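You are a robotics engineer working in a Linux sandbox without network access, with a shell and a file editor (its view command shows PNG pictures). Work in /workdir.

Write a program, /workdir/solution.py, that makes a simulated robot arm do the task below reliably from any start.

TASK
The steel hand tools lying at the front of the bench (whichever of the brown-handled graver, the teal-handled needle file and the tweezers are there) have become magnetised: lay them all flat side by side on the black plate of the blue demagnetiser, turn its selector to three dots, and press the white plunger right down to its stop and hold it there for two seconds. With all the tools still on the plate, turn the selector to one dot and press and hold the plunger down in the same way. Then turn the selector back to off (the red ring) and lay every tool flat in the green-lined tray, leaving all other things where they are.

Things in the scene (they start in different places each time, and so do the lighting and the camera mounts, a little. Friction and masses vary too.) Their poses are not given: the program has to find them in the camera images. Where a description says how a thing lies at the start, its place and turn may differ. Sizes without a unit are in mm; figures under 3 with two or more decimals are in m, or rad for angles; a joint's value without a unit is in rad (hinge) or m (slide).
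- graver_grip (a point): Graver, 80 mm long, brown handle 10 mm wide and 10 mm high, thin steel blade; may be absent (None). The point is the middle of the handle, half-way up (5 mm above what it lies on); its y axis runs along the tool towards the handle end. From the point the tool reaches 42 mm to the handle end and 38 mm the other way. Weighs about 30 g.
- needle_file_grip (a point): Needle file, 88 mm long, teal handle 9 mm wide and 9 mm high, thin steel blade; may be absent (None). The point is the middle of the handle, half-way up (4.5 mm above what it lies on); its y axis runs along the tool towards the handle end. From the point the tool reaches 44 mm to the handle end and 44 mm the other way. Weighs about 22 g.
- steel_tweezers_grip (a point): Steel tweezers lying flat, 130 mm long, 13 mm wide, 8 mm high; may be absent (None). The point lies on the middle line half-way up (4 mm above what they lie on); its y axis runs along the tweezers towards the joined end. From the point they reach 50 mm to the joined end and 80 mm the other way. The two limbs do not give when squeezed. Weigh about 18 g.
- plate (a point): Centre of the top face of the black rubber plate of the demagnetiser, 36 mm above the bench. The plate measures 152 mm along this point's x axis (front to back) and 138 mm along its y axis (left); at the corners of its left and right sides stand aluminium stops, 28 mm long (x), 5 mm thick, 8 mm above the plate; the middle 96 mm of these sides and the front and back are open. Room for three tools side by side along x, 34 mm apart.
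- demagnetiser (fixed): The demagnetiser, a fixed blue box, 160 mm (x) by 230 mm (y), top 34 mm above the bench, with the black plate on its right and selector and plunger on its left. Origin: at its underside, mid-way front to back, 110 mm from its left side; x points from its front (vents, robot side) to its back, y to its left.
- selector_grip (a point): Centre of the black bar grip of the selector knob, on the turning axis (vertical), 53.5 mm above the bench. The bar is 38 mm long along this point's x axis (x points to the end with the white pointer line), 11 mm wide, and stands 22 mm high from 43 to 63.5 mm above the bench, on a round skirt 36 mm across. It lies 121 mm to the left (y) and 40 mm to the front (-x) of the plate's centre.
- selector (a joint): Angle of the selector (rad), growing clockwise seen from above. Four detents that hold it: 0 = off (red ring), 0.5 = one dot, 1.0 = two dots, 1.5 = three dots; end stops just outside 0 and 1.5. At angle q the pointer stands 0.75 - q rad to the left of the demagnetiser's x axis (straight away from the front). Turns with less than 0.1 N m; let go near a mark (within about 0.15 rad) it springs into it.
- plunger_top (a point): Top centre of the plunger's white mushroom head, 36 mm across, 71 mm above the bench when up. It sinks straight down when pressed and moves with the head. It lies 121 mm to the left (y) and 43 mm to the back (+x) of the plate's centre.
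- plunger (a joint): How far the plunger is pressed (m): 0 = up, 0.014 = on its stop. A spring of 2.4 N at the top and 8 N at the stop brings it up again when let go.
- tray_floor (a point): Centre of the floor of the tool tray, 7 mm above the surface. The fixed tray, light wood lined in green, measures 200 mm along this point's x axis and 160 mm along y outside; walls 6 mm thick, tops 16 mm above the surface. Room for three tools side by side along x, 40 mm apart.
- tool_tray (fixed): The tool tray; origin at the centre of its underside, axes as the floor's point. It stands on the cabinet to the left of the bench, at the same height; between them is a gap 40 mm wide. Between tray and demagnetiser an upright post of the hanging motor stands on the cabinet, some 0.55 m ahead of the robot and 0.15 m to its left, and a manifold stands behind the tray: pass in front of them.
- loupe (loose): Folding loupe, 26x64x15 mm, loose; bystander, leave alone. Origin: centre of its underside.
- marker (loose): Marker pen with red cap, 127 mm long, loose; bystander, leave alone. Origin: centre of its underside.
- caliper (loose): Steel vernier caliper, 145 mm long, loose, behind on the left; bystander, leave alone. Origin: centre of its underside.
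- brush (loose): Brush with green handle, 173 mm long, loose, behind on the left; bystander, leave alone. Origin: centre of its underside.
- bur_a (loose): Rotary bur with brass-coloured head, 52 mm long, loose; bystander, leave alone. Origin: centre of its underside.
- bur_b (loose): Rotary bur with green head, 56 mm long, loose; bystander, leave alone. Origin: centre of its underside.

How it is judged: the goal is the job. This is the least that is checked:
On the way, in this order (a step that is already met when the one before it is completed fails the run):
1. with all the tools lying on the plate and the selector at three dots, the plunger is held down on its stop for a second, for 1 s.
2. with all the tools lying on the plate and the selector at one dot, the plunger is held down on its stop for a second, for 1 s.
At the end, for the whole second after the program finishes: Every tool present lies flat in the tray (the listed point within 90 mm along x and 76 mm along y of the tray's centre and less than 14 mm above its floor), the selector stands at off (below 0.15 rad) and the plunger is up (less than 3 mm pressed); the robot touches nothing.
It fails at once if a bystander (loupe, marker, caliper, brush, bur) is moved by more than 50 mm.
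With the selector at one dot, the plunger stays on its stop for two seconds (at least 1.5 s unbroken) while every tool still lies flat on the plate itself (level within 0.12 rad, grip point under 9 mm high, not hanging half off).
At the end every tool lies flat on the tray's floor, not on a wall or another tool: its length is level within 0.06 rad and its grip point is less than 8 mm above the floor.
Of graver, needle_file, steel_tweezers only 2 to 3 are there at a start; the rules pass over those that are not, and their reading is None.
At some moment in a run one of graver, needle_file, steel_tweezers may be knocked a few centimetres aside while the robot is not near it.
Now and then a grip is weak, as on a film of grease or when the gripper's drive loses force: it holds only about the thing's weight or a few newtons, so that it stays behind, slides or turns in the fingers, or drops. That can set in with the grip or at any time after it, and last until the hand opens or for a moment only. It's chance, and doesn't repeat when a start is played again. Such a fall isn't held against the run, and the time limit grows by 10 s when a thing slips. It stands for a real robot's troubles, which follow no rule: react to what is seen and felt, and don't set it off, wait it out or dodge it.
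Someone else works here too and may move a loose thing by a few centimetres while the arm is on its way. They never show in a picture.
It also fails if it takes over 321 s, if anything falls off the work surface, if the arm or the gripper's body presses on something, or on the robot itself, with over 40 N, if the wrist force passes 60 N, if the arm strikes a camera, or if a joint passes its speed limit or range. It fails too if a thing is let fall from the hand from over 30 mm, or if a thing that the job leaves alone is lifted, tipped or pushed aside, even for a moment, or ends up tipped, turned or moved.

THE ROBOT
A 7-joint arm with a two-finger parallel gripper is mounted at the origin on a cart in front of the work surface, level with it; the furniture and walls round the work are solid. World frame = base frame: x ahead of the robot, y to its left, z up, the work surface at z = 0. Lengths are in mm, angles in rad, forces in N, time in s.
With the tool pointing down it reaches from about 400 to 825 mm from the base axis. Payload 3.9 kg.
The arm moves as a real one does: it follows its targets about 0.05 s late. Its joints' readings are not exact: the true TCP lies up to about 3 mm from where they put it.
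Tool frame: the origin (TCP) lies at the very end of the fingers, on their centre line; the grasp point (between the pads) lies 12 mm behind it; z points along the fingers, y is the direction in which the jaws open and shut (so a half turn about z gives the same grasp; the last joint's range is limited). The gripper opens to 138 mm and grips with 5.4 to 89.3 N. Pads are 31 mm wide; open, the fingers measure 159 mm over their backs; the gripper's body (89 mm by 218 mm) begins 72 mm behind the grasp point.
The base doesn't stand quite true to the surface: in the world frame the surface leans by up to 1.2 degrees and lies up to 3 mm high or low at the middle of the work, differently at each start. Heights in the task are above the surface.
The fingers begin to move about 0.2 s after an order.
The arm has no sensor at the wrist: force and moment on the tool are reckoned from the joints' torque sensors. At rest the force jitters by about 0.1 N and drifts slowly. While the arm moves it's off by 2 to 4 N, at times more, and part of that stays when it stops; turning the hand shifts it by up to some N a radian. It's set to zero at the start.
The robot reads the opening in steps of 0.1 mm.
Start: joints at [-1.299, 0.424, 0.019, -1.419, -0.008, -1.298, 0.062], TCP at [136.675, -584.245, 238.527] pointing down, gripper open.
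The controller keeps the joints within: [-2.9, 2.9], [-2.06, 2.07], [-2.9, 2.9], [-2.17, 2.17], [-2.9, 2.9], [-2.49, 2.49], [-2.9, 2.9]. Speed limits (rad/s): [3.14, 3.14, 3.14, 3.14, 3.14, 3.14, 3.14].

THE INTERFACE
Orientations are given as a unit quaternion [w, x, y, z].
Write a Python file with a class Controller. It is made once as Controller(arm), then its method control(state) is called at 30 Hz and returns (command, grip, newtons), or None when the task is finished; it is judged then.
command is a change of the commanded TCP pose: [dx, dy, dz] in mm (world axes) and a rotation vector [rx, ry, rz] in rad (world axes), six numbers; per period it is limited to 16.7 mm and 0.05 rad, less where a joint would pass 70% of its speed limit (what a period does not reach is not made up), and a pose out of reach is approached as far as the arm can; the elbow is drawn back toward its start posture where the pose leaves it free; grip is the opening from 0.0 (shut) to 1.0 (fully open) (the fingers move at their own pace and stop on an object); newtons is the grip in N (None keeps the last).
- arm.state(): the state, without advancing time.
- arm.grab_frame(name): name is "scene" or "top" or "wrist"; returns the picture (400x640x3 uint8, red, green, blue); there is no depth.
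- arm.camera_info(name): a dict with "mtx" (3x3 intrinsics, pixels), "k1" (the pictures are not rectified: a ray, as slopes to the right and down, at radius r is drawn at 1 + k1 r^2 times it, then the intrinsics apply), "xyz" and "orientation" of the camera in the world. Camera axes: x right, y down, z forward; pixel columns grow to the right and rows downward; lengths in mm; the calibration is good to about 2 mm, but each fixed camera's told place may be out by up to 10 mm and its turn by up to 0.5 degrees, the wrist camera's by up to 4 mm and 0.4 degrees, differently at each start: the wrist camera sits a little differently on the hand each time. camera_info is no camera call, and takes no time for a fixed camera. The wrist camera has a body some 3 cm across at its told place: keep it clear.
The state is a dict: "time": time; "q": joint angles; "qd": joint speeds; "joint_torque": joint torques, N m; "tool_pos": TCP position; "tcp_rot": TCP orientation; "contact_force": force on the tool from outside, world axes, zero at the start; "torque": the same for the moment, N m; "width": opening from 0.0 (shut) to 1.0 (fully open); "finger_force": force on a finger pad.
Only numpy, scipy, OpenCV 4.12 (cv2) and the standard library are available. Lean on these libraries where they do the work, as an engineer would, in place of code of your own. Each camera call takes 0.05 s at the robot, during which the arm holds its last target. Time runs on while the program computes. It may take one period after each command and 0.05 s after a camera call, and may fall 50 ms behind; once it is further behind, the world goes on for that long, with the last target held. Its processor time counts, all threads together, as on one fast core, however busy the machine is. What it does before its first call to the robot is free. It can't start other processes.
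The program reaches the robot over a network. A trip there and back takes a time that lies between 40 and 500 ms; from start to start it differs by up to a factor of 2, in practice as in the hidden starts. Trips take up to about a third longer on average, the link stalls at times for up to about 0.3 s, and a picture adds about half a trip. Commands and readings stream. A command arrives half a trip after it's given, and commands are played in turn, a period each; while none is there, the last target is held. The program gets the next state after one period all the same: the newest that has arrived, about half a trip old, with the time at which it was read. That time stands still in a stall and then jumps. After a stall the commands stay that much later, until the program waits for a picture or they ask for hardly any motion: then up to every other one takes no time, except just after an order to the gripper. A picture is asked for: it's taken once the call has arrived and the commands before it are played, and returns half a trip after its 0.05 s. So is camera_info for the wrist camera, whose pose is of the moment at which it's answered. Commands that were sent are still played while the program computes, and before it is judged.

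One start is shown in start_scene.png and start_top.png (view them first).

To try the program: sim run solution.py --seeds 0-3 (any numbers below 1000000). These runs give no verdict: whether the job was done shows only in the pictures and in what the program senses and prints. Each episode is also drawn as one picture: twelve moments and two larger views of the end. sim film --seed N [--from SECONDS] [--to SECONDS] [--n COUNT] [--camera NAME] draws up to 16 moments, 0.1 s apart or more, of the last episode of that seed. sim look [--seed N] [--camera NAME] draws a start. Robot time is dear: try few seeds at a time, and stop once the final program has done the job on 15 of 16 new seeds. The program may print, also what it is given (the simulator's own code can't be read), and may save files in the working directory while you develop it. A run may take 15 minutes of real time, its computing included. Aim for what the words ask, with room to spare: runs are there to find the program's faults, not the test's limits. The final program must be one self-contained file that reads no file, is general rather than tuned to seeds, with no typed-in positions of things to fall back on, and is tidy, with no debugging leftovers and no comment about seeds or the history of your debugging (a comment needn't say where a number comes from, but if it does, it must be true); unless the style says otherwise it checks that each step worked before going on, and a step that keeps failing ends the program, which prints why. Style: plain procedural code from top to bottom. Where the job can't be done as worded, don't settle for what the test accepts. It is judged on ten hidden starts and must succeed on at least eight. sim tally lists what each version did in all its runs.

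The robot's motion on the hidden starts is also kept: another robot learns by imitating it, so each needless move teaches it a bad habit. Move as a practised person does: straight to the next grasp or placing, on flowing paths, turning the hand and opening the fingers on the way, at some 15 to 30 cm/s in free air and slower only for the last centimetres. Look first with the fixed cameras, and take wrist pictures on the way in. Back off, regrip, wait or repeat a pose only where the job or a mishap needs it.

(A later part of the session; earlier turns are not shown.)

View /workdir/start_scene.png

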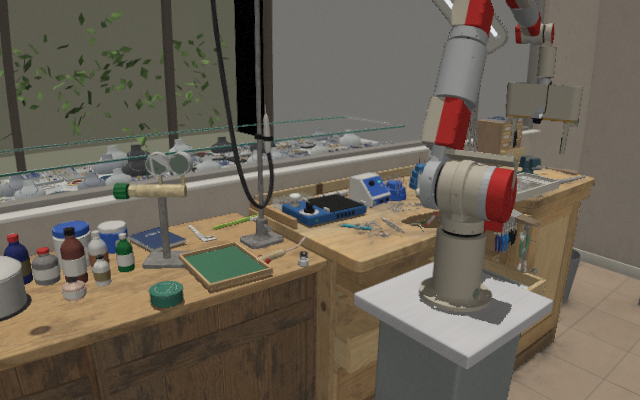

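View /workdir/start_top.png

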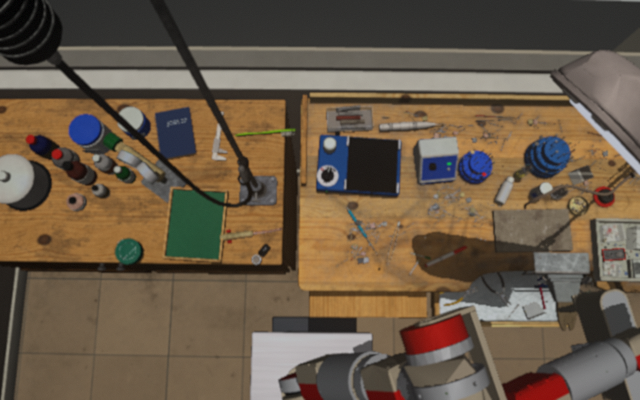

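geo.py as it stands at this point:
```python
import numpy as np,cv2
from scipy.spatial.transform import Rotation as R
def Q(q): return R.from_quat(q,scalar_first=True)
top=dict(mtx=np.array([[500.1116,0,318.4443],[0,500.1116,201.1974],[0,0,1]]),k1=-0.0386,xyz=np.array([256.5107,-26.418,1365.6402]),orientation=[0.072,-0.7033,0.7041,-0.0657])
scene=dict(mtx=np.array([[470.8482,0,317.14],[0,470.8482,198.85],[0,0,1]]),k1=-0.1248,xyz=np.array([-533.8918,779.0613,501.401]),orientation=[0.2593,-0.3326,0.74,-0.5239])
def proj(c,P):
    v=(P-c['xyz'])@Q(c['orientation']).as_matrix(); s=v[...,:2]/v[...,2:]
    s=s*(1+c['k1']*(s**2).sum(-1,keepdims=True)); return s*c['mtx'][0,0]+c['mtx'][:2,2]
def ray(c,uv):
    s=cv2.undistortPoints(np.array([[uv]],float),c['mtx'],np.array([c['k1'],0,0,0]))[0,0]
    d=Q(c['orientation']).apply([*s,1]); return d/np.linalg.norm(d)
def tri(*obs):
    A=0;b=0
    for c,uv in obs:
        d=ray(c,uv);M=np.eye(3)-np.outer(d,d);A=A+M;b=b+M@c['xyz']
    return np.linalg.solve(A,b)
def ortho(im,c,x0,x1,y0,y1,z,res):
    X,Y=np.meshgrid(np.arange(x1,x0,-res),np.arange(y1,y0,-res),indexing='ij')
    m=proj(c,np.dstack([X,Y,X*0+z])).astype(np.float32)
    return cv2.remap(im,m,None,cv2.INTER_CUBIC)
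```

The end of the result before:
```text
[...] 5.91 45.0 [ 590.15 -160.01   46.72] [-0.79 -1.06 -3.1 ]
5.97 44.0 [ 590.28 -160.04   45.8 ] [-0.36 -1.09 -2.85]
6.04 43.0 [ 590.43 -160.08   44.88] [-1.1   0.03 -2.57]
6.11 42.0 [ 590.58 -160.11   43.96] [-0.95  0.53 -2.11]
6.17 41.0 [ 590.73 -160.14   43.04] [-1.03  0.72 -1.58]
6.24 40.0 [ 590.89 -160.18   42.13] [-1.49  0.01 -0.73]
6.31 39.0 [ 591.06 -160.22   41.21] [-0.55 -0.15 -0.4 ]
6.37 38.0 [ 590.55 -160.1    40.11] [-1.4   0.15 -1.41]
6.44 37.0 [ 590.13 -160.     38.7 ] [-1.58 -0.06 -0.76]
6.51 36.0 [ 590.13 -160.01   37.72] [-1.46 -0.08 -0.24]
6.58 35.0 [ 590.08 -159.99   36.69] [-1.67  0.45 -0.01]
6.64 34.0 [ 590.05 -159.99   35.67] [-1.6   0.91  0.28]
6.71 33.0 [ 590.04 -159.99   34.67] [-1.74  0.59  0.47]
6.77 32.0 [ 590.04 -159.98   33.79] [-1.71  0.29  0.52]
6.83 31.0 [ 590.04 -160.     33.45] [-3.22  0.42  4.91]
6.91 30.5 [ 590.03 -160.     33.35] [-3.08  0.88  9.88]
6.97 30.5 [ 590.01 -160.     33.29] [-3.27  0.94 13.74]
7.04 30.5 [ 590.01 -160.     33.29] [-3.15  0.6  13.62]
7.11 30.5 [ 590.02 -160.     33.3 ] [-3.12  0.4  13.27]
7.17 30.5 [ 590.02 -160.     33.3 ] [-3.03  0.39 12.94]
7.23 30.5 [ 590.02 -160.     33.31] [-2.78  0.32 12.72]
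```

```bash
cd /workdir; cat >> geo.py <<'E'
import pickle,glob
np.set_printoptions(precision=2,suppress=True,linewidth=160)
def load(f):
    P,L=pickle.load(open(f,'rb')); out=[]
    st0=P[0][3]
    for c,im,i,st in P:
        if c=='wrist':
            r=Q(st['tcp_rot'])
            i=dict(i,xyz=st['tool_pos']+r.apply([75.86,22.3,-179.75]),orientation=(r*R.from_matrix([[0,-0.9677,-0.2522],[1,0,0],[0,-0.2522,0.9677]])).as_quat(scalar_first=True))
        out.append((c,im,i,st))
    return out,L
IDS=dict(zip(range(2,12),'235762 228055 269764 230066 255351 238504 237925 248272 261350 217766'.split()))
E
python3 -c "
from geo import *
I=[];J=[]
for s,f in [(0,'p1_256510'),(1,'p1_273337')]+[(s,'p2_'+f) for s,f in IDS.items()]:
  P,L=pickle.load(open(f'd/{f}.pkl','rb')); st=P[0][3]; i=[p for p in P if p[0]=='wrist'][0][2]; r=Q(st['tcp_rot'])
  print(s,i['mtx'][0],i['mtx'][1,2],round(i['k1'],3),r.inv().apply(i['xyz']-st['tool_pos']),(r.inv()*Q(i['orientation'])).as_euler('ZXY',degrees=True),L[-1][0]['tool_pos'])
  P,L=load(f'd/{f}.pkl'); c,im,i,st=P[3 if s<2 else 1]
  I.append(im[...,::-1])
cv2.imwrite('a.png',np.vstack([np.hstack(I[i:i+3]) for i in (0,3,6,9)]))
"
```

View /workdir/a.png

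```text
0 [336.72   0.   320.4 ] 202.22556956759527 -0.053 [  75.87   22.33 -179.7 ] [ 89.99 -14.61  -0.  ] [388.91 341.42  69.71]
1 [336.72   0.   320.4 ] 202.22556956759527 -0.053 [  75.6    22.42 -179.64] [ 90.   -14.71   0.01] [388.04 340.04  69.46]
2 [336.72   0.   320.4 ] 202.22556956759527 -0.053 [  75.52   22.85 -180.48] [ 90.03 -14.65   0.01] [ 590.21 -160.03   32.53]
3 [336.72   0.   320.4 ] 202.22556956759527 -0.053 [  75.96   21.95 -179.82] [ 89.96 -14.58  -0.02] [ 590.02 -160.     33.31]
4 [336.72   0.   320.4 ] 202.22556956759527 -0.053 [  76.1    22.14 -180.65] [ 89.97 -14.49  -0.  ] [ 590.07 -160.01   36.81]
5 [336.72   0.   320.4 ] 202.22556956759527 -0.053 [  75.88   21.91 -179.84] [ 89.95 -14.6   -0.01] [ 590.16 -160.01   31.6 ]
6 [336.72   0.   320.4 ] 202.22556956759527 -0.053 [  75.89   22.22 -179.68] [ 89.98 -14.61  -0.01] [ 590.14 -159.99   35.14]
7 [336.72   0.   320.4 ] 202.22556956759527 -0.053 [  75.87   22.23 -179.66] [ 89.98 -14.62  -0.  ] [ 590.05 -160.     34.9 ]
8 [336.72   0.   320.4 ] 202.22556956759527 -0.053 [  75.86   22.39 -179.71] [ 90.   -14.62   0.  ] [ 590.04 -159.99   33.71]
9 [336.72   0.   320.4 ] 202.22556956759527 -0.053 [  75.86   22.44 -179.69] [ 90.   -14.62   0.  ] [ 590.12 -160.01   33.39]
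10 [336.72   0.   320.4 ] 202.22556956759527 -0.053 [  75.88   22.64 -180.56] [ 90.01 -14.54   0.02] [ 590.12 -160.05   33.63]
11 [336.72   0.   320.4 ] 202.22556956759527 -0.053 [  75.82   22.5  -179.67] [ 90.01 -14.62  -0.  ] [ 590.01 -159.98   33.27]
```

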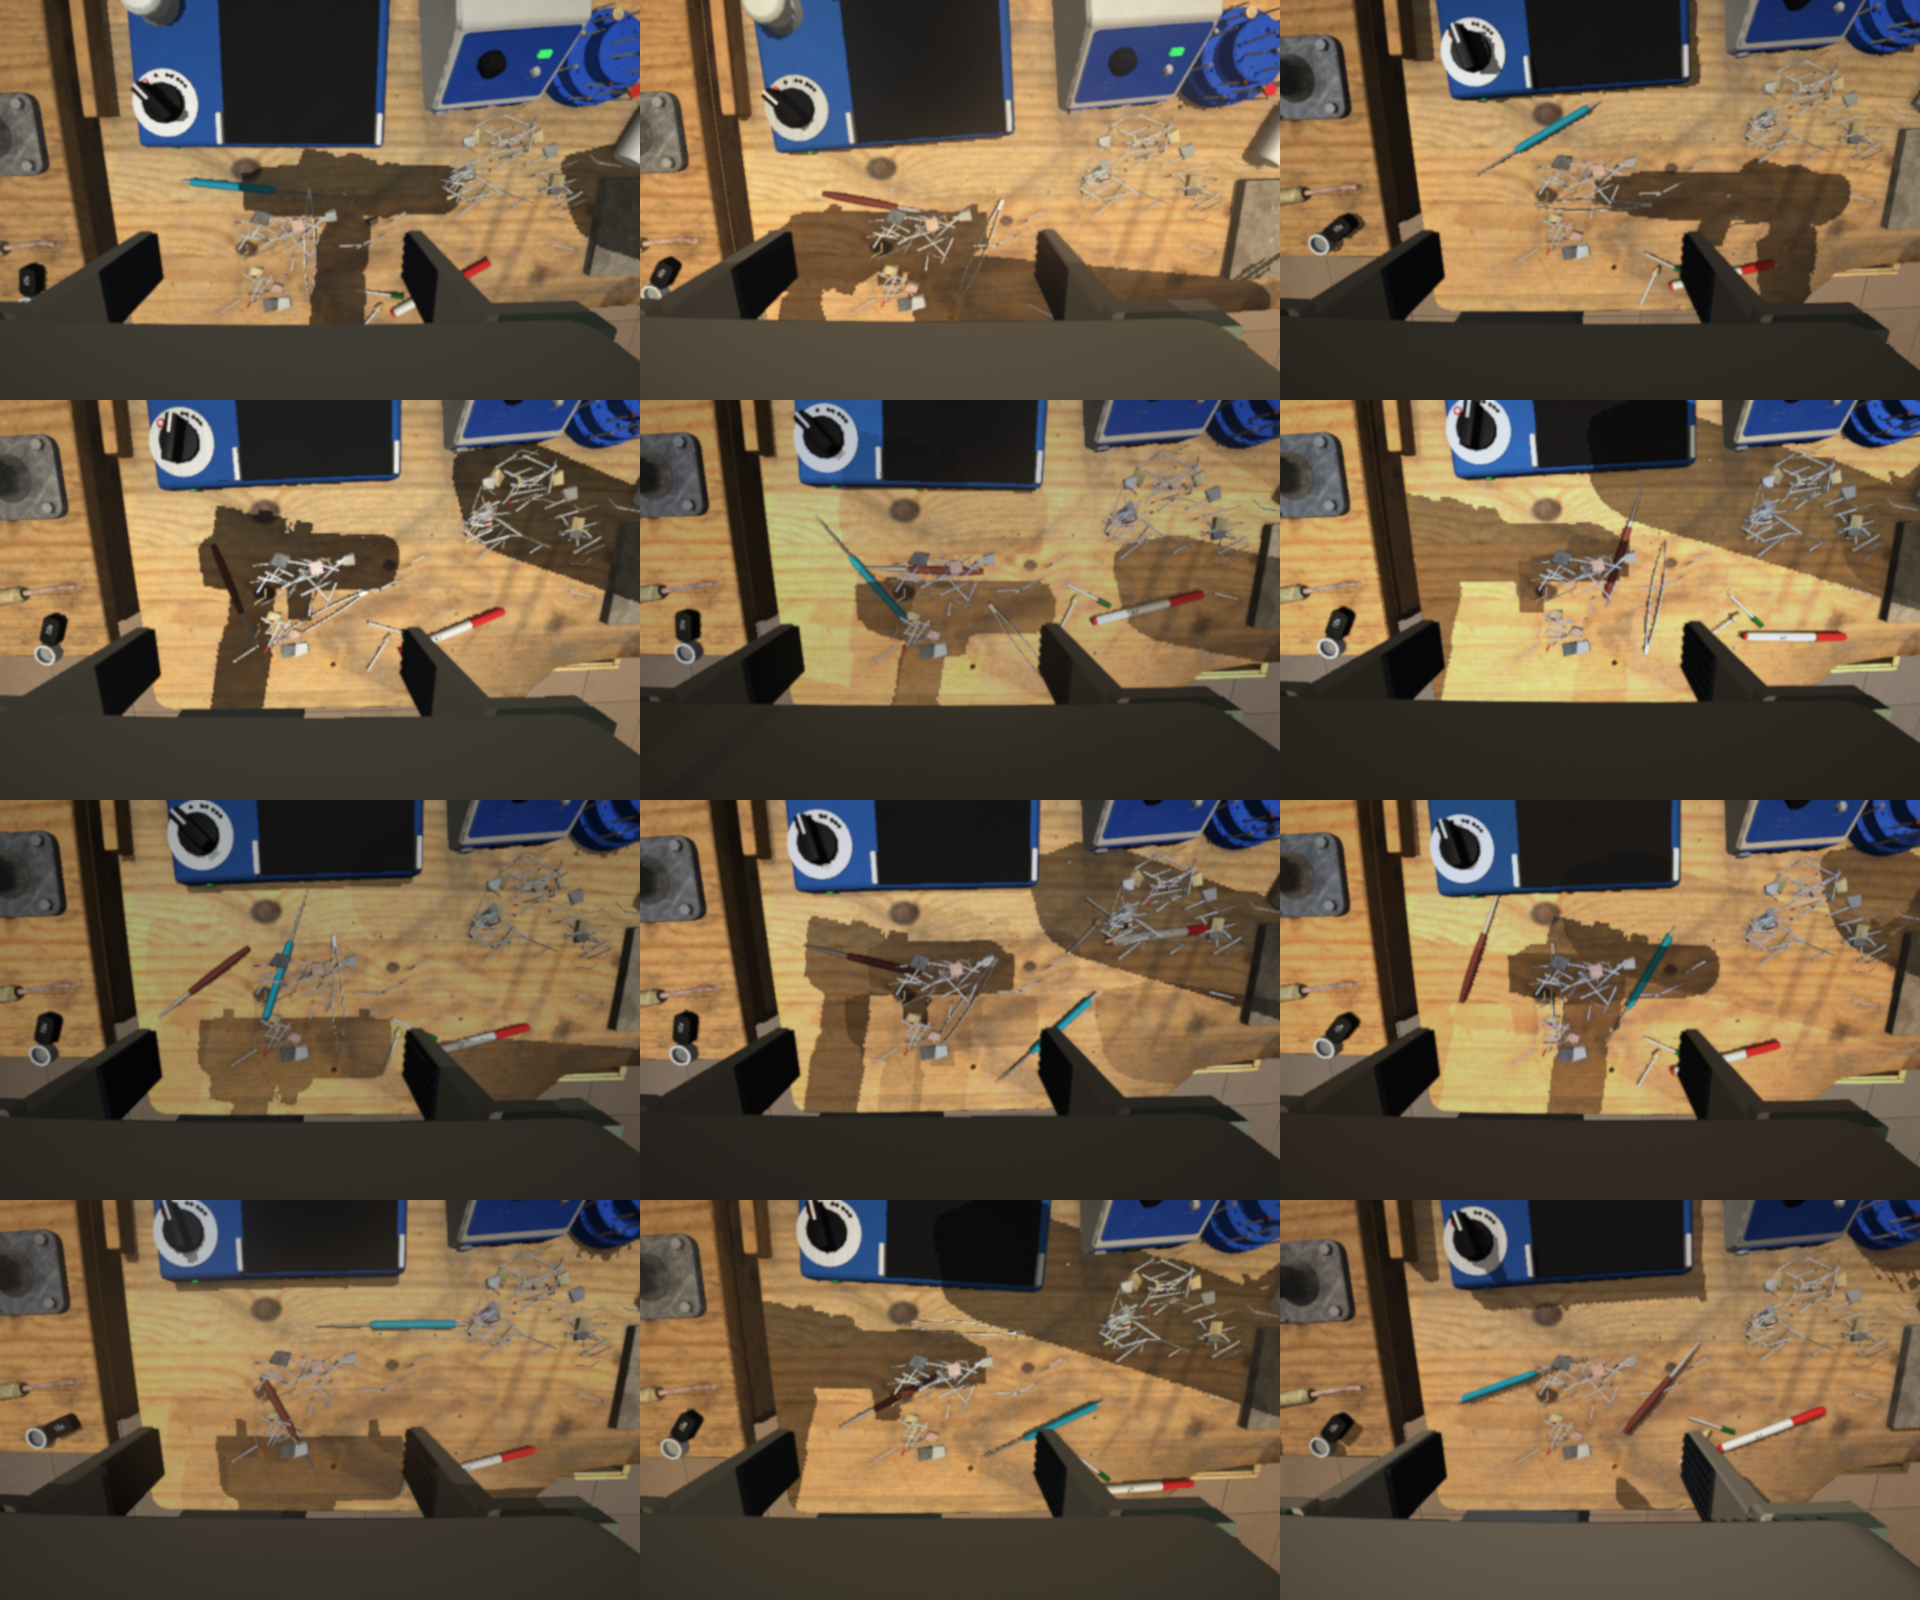

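```bash
cd /workdir; cat >> geo.py <<'E'
def surveys():
  for s,f in [(0,'p1_256510'),(1,'p1_273337')]+[(s,'p2_'+f) for s,f in IDS.items()]:
    P,L=load(f'd/{f}.pkl'); yield s,P[3 if s<2 else 1]
E
python3 -c "
from geo import *
I=[]
for s,(c,im,i,st) in surveys():
  o=ortho(im,i,310,560,-300,20,4,.5).astype(np.float32)+4
  g=np.log(o[...,2]/(o[...,0]*.5+o[...,1]*.5)); g8=np.clip((g+1.5)*128,0,255).astype(np.uint8)
  g=(g8.astype(float)-cv2.medianBlur(g8,31))/128
  I.append(np.clip(60+g*400,0,255))
cv2.imwrite('a.png',np.vstack([np.hstack(I[i:i+3]) for i in (0,3,6,9)]))
P,L=load('d/p1_256510.pkl');P1,L=load('d/p1_273337.pkl');S=dict(surveys())
I=[ortho(P[5][1],P[5][2],340,500,-215,-135,2,.16),ortho(S[5][1],S[5][2],340,500,-240,-160,2,.16),ortho(S[6][1],S[6][2],390,550,-130,-50,2,.16),ortho(S[8][1],S[8][2],390,550,-70,10,2,.16)]
cv2.imwrite('b.png',np.hstack(I)[...,::-1])
"
```

View /workdir/a.png

View /workdir/b.png

```text
[ WARN:0@1.345] global loadsave.cpp:1063 imwrite_ Unsupported depth image for selected encoder is fallbacked to CV_8U.
```

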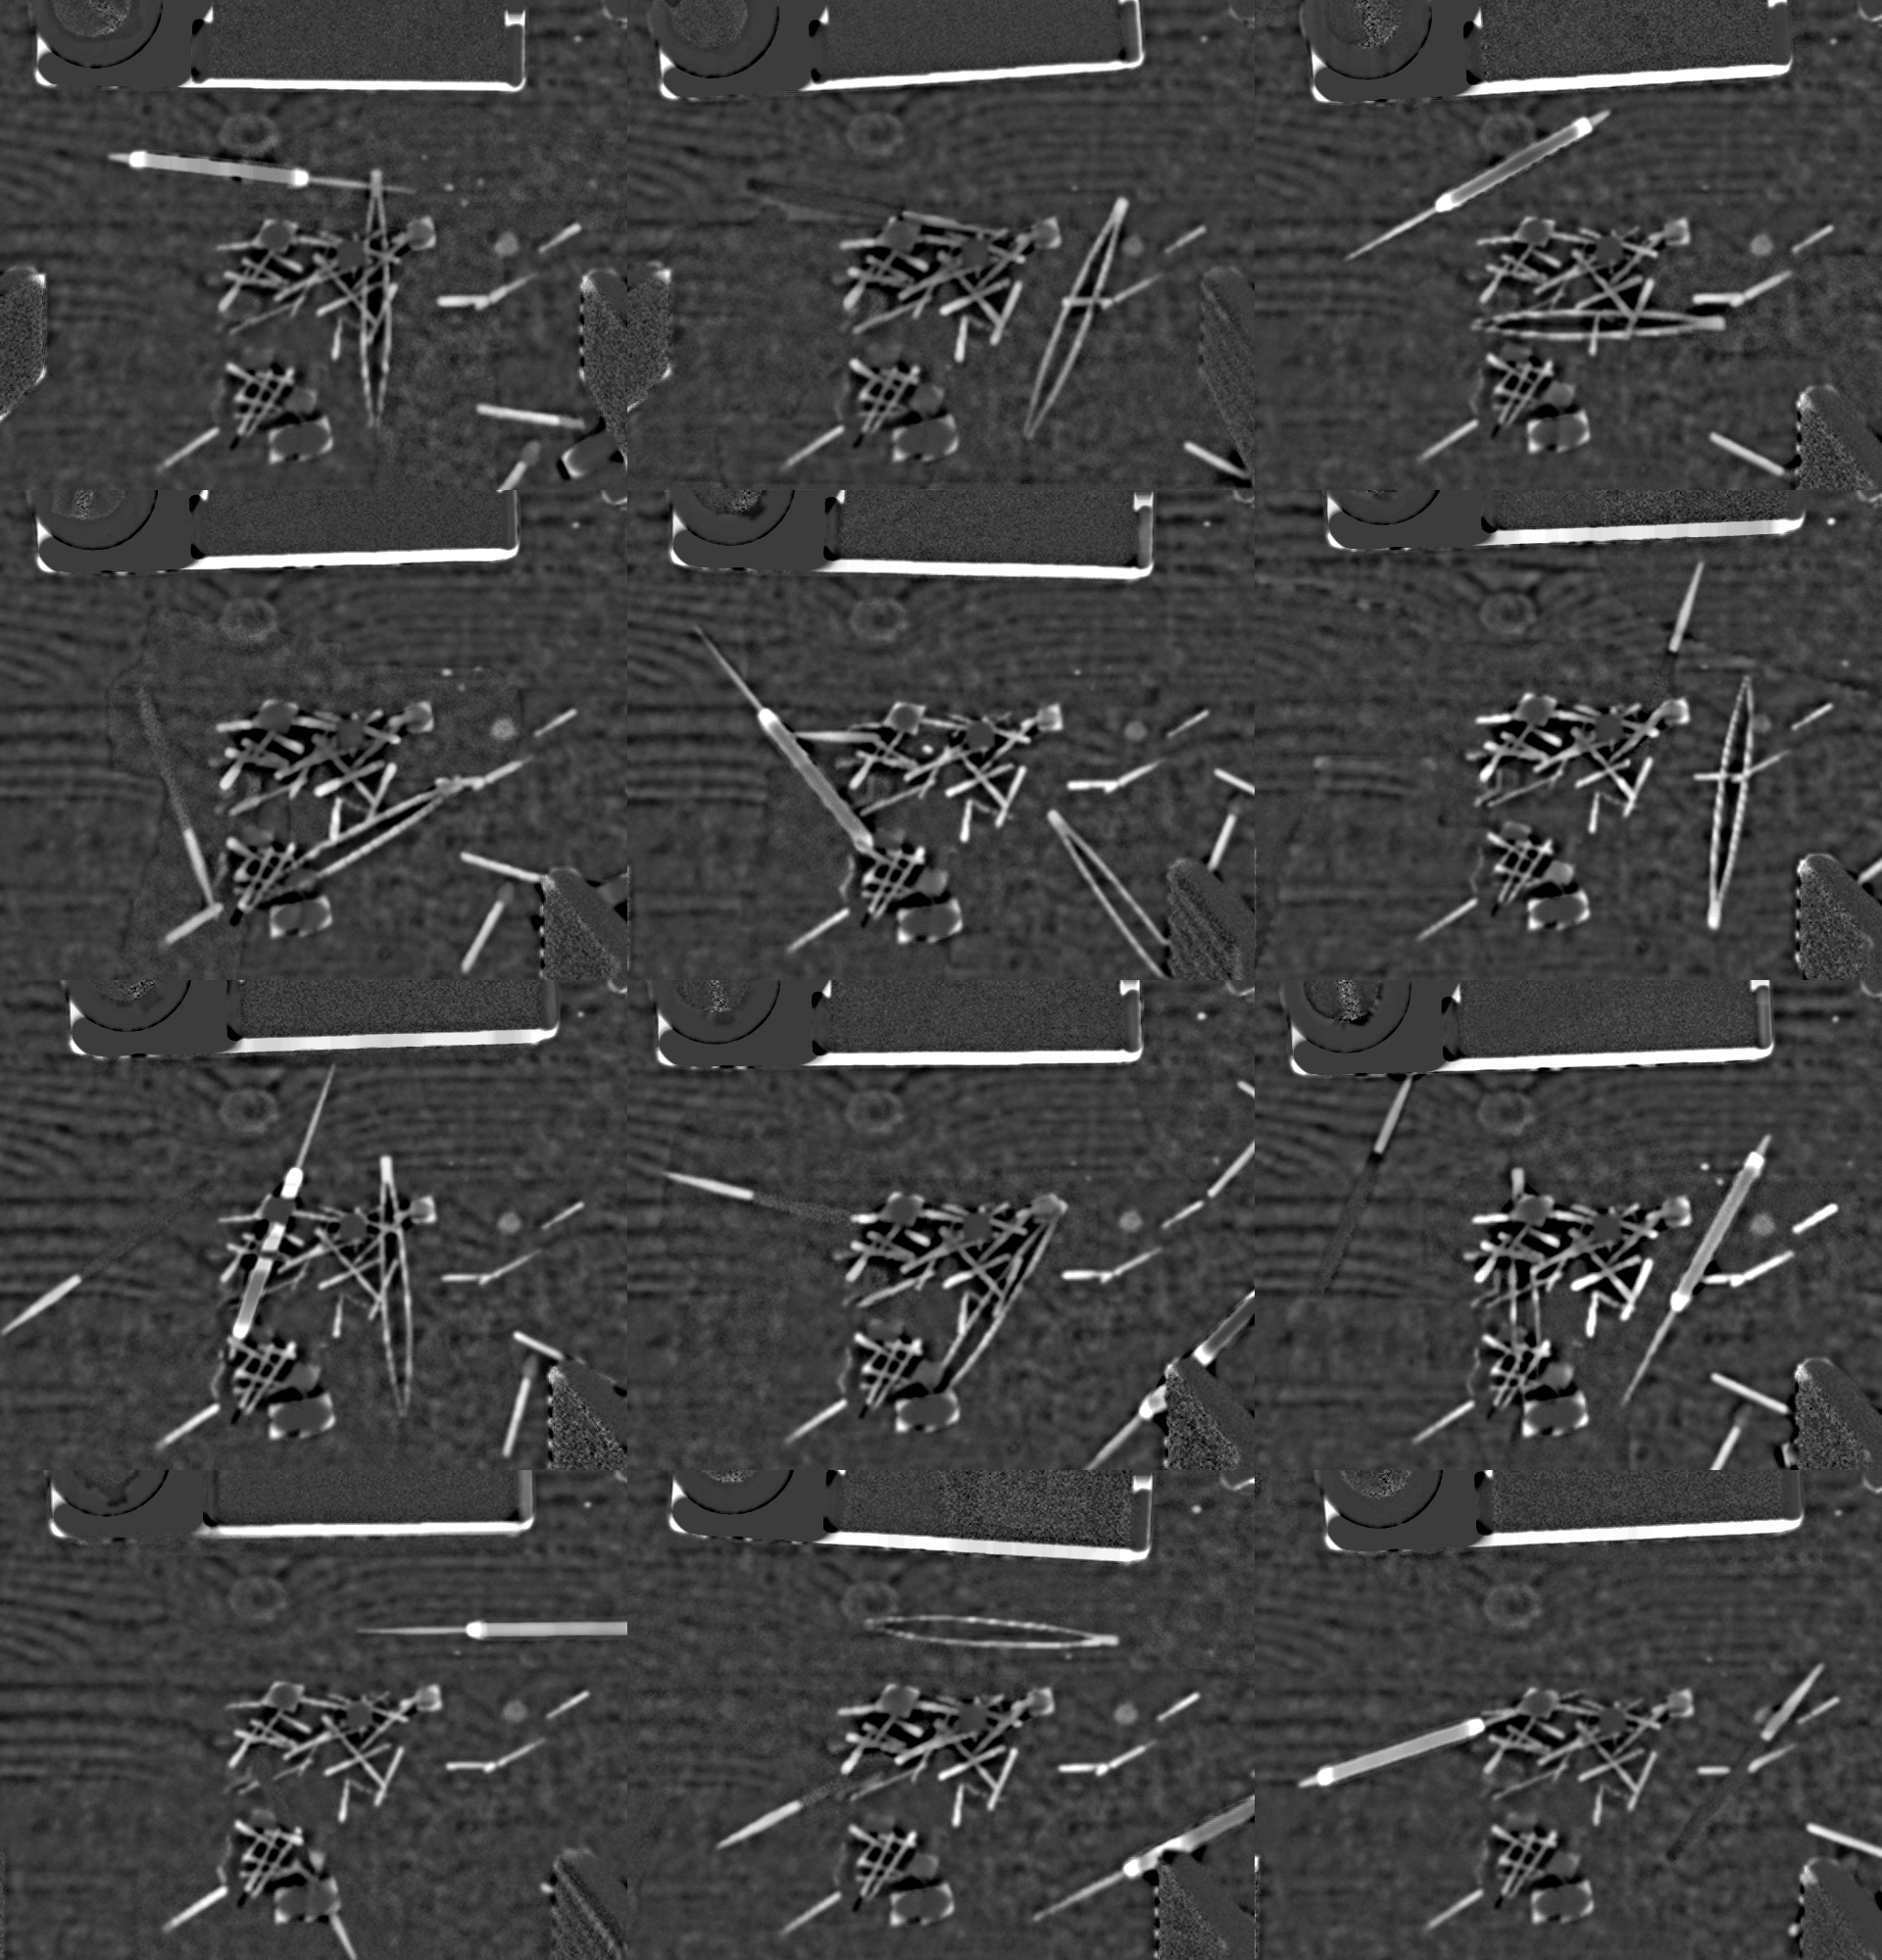

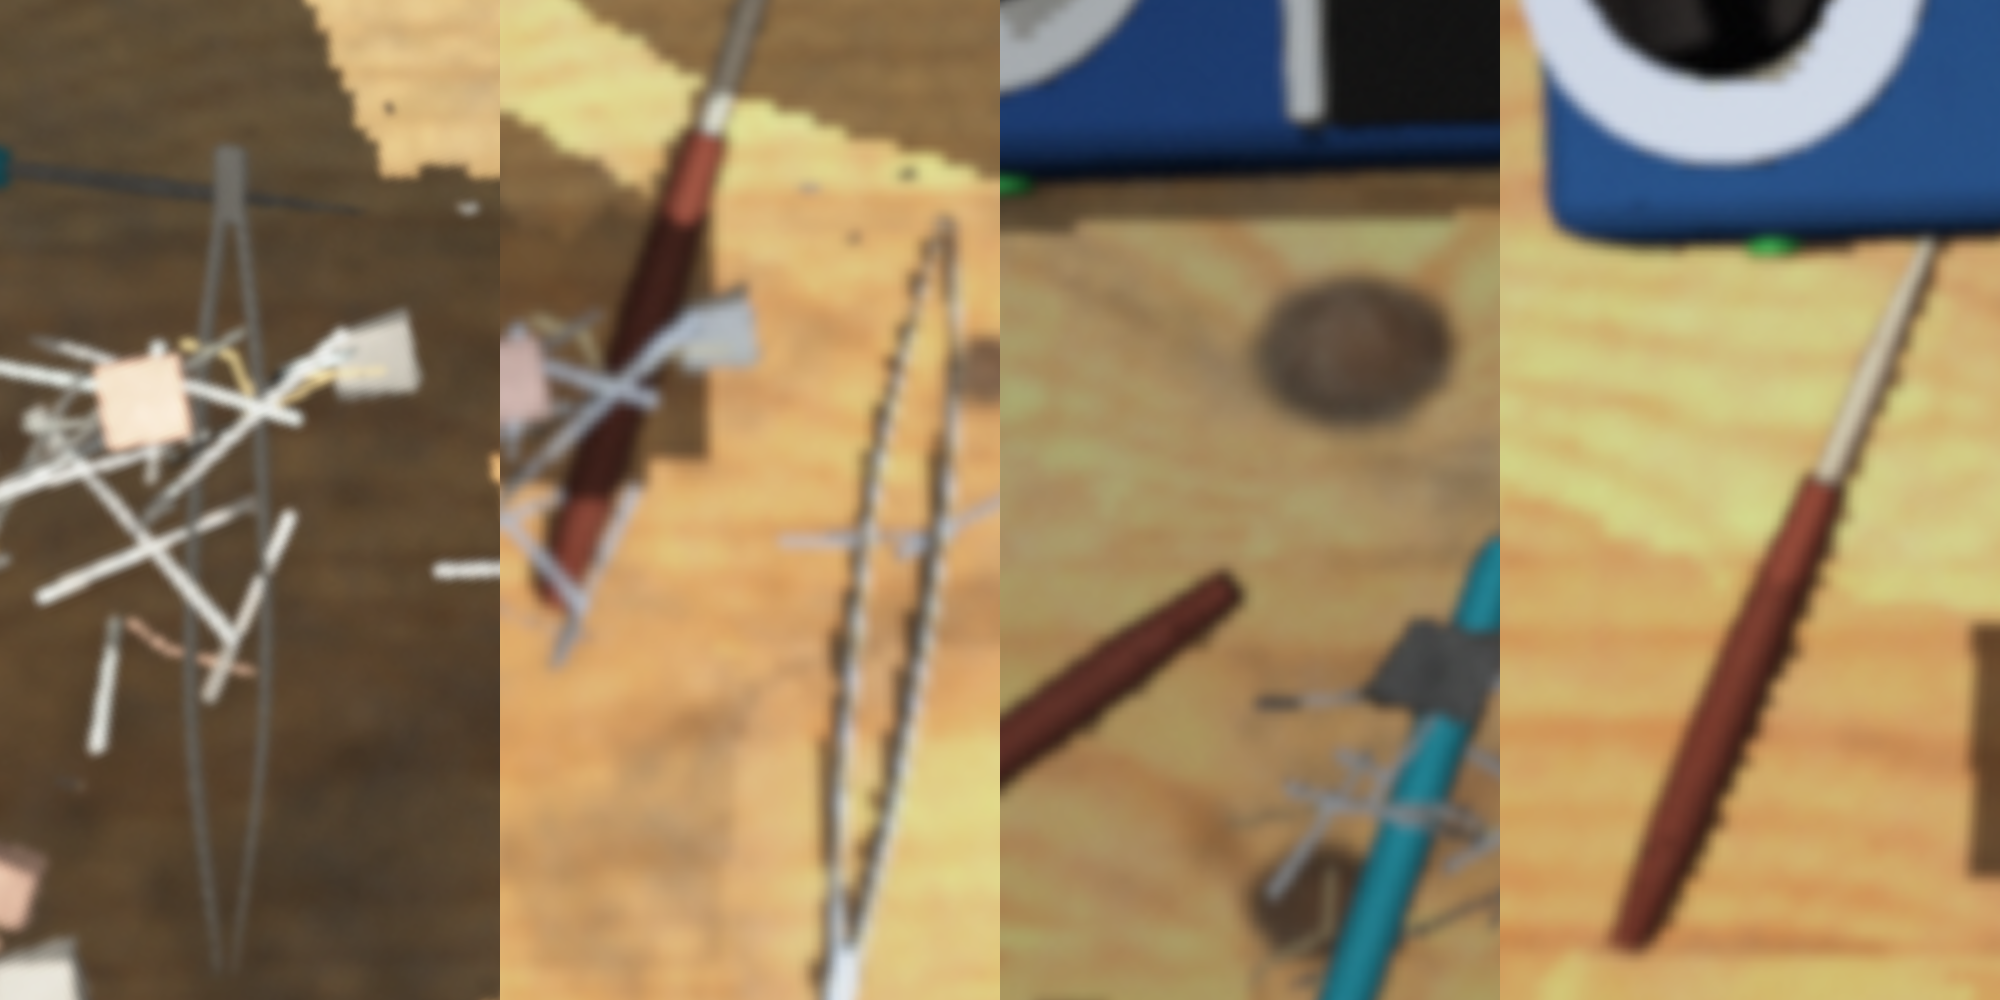

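```bash
cd /workdir; python3 -c "
from geo import *
S=dict(surveys())
def g(im): return (255*(im/255.)**.55).astype(np.uint8)[...,::-1]
rows=[]
for s in (9,11):
  im=S[s][1]; rows.append(np.hstack([cv2.resize(g(im[215:330,a:a+130]),None,fx=7,fy=7,interpolation=cv2.INTER_CUBIC) for a in (50,385)]))
cv2.imwrite('a.png',np.vstack(rows))
I=[]
for s in (3,4,9):
  P,L=load('d/p2_%s.pkl'%IDS[s]); z=L[-1][0]['tool_pos'][2]
  I.append(np.vstack([ortho(P[k][1],P[k][2],490,700,-260,20,z,.45) for k in (0,1,2)]))
cv2.imwrite('b.png',np.hstack(I)[...,::-1])
for s in IDS:
  P,L=load('d/p2_%s.pkl'%IDS[s]); o=ortho(P[0][1],P[0][2],300,600,200,450,7,1).astype(float)
  m=((o[...,1]>1.3*o[...,0])&(o[...,1]>1.15*o[...,2])).astype(np.uint8); c=max(cv2.findContours(m,0,1)[0],key=cv2.contourArea); r=cv2.minAreaRect(c); print(s,600-r[0][1],450-r[0][0],r[1:],P[0][2]['xyz'])
"
```

View /workdir/a.png

View /workdir/b.png

```text
2 442.93719482421875 331.9339599609375 ((144.1855926513672, 187.59783935546875), 4.899092197418213) [ 235.76  -49.09 1386.79]
3 412.5888366699219 327.0252990722656 ((143.68150329589844, 188.71705627441406), 5.90614128112793) [ 228.06  -37.95 1375.01]
4 434.6019592285156 336.8971862792969 ((188.95620727539062, 145.7259521484375), 88.90878295898438) [ 269.76  -18.   1355.69]
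5 429.8384704589844 333.7076950073242 ((145.2446746826172, 190.02120971679688), 7.125016689300537) [ 230.07  -47.04 1380.28]
6 449.59613037109375 323.5600891113281 ((144.80337524414062, 186.8412628173828), 5.5529704093933105) [ 255.35  -45.87 1390.88]
7 437.69854736328125 341.06043243408203 ((145.08587646484375, 188.67726135253906), 0.5968095064163208) [ 238.5   -35.55 1351.96]
8 447.3191223144531 328.3929443359375 ((144.60218811035156, 189.09518432617188), 1.8476102352142334) [ 237.93  -16.47 1378.51]
9 447.9118194580078 331.5153579711914 ((143.09898376464844, 185.16941833496094), 5.11731481552124) [ 248.27  -16.   1383.62]
10 450.5336456298828 338.6417770385742 ((142.48196411132812, 183.40281677246094), 6.225829124450684) [ 261.35  -39.95 1391.14]
11 401.2830505371094 320.8391571044922 ((140.37754821777344, 183.34706115722656), 6.599916458129883) [ 217.77  -16.   1349.77]
```

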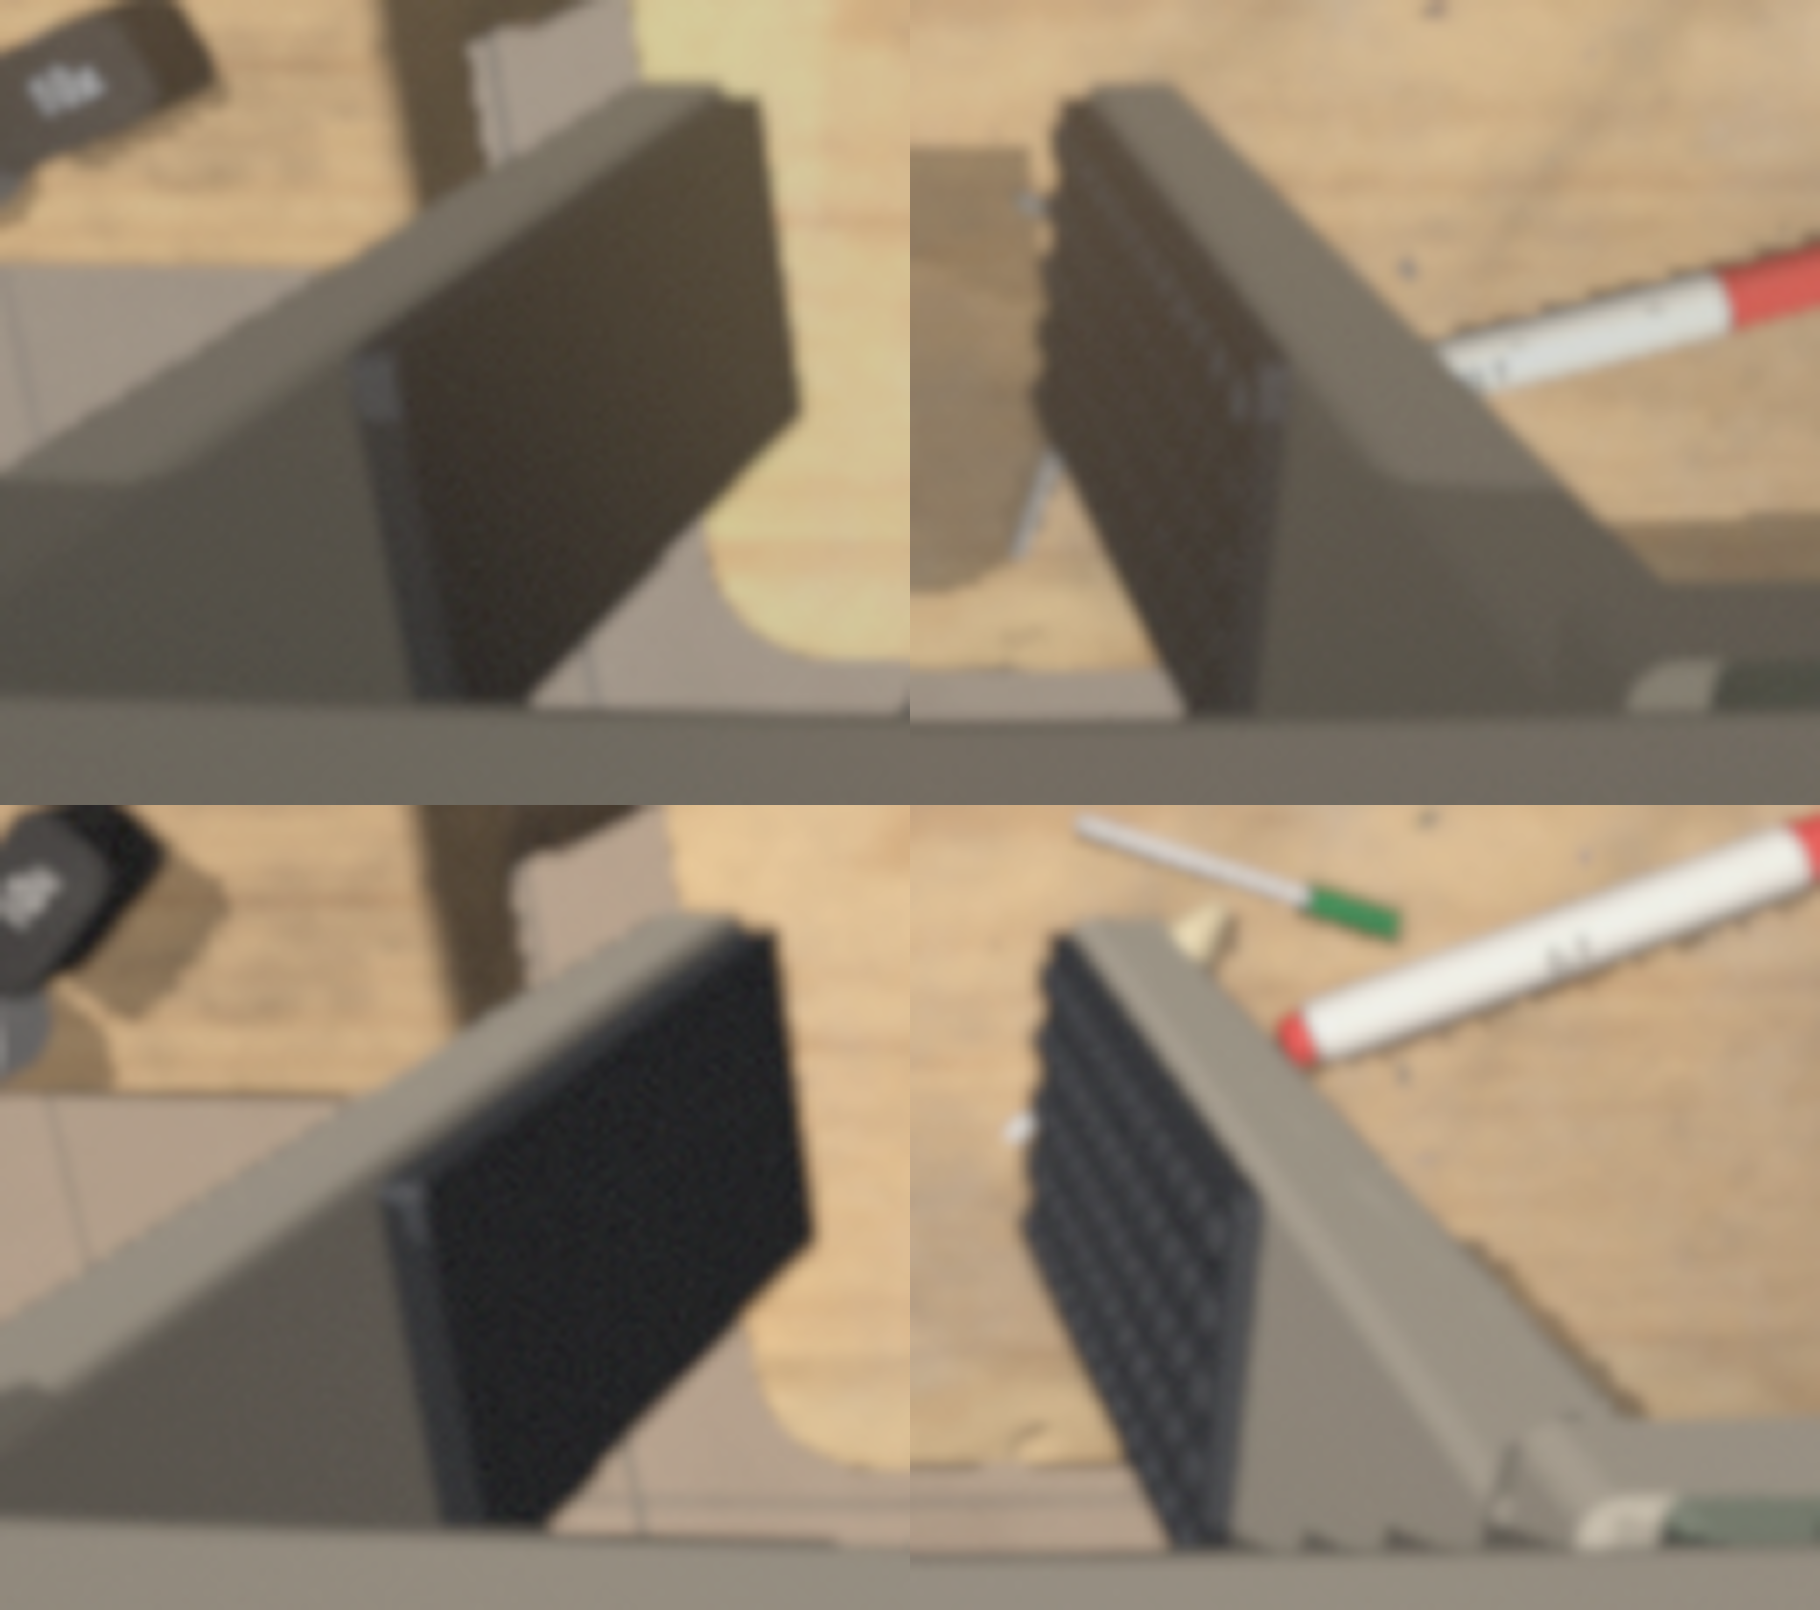

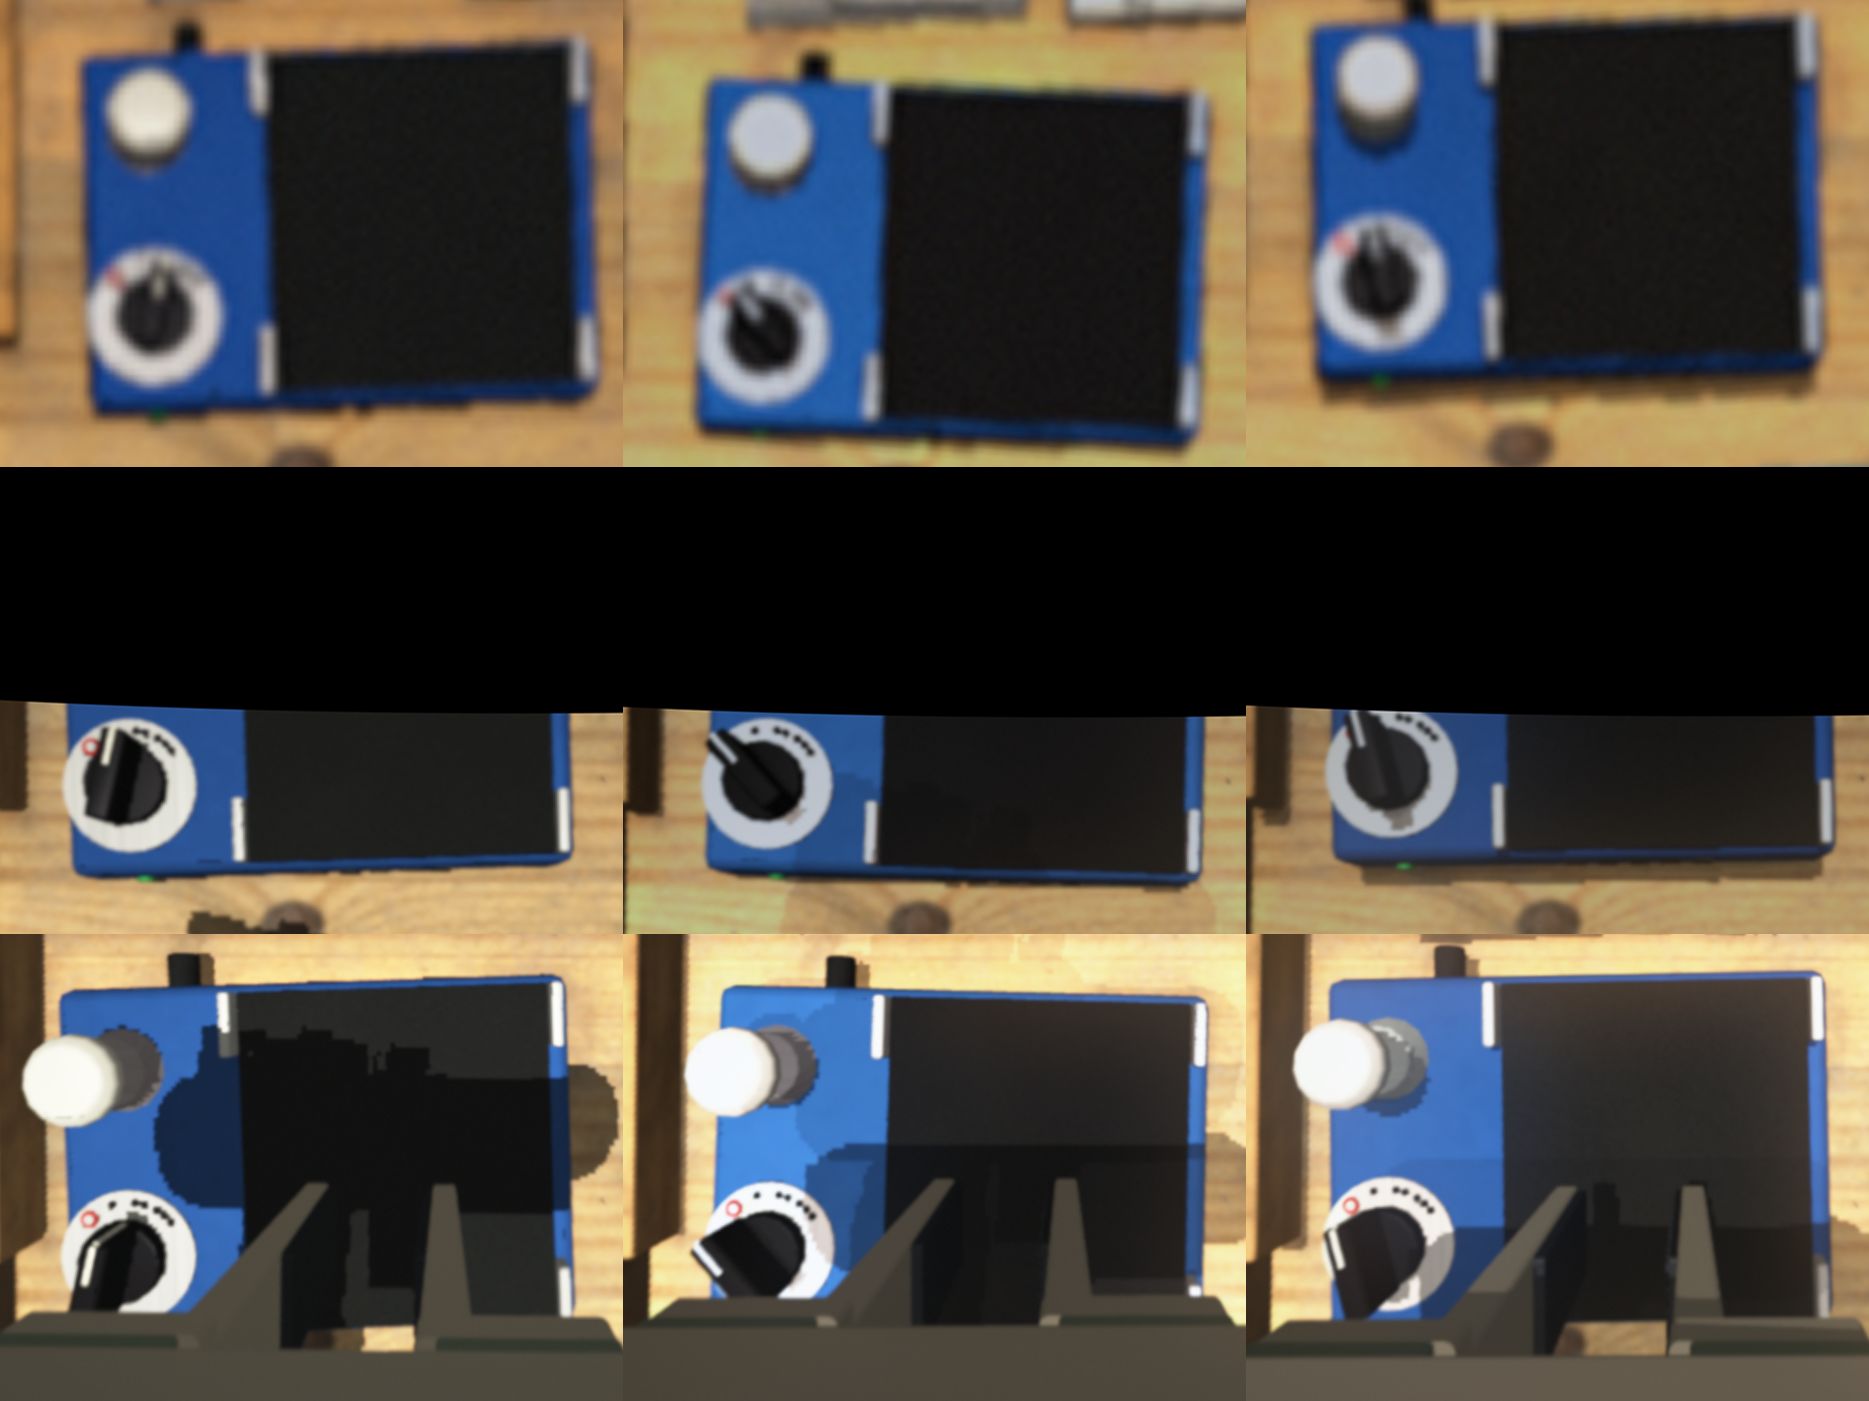

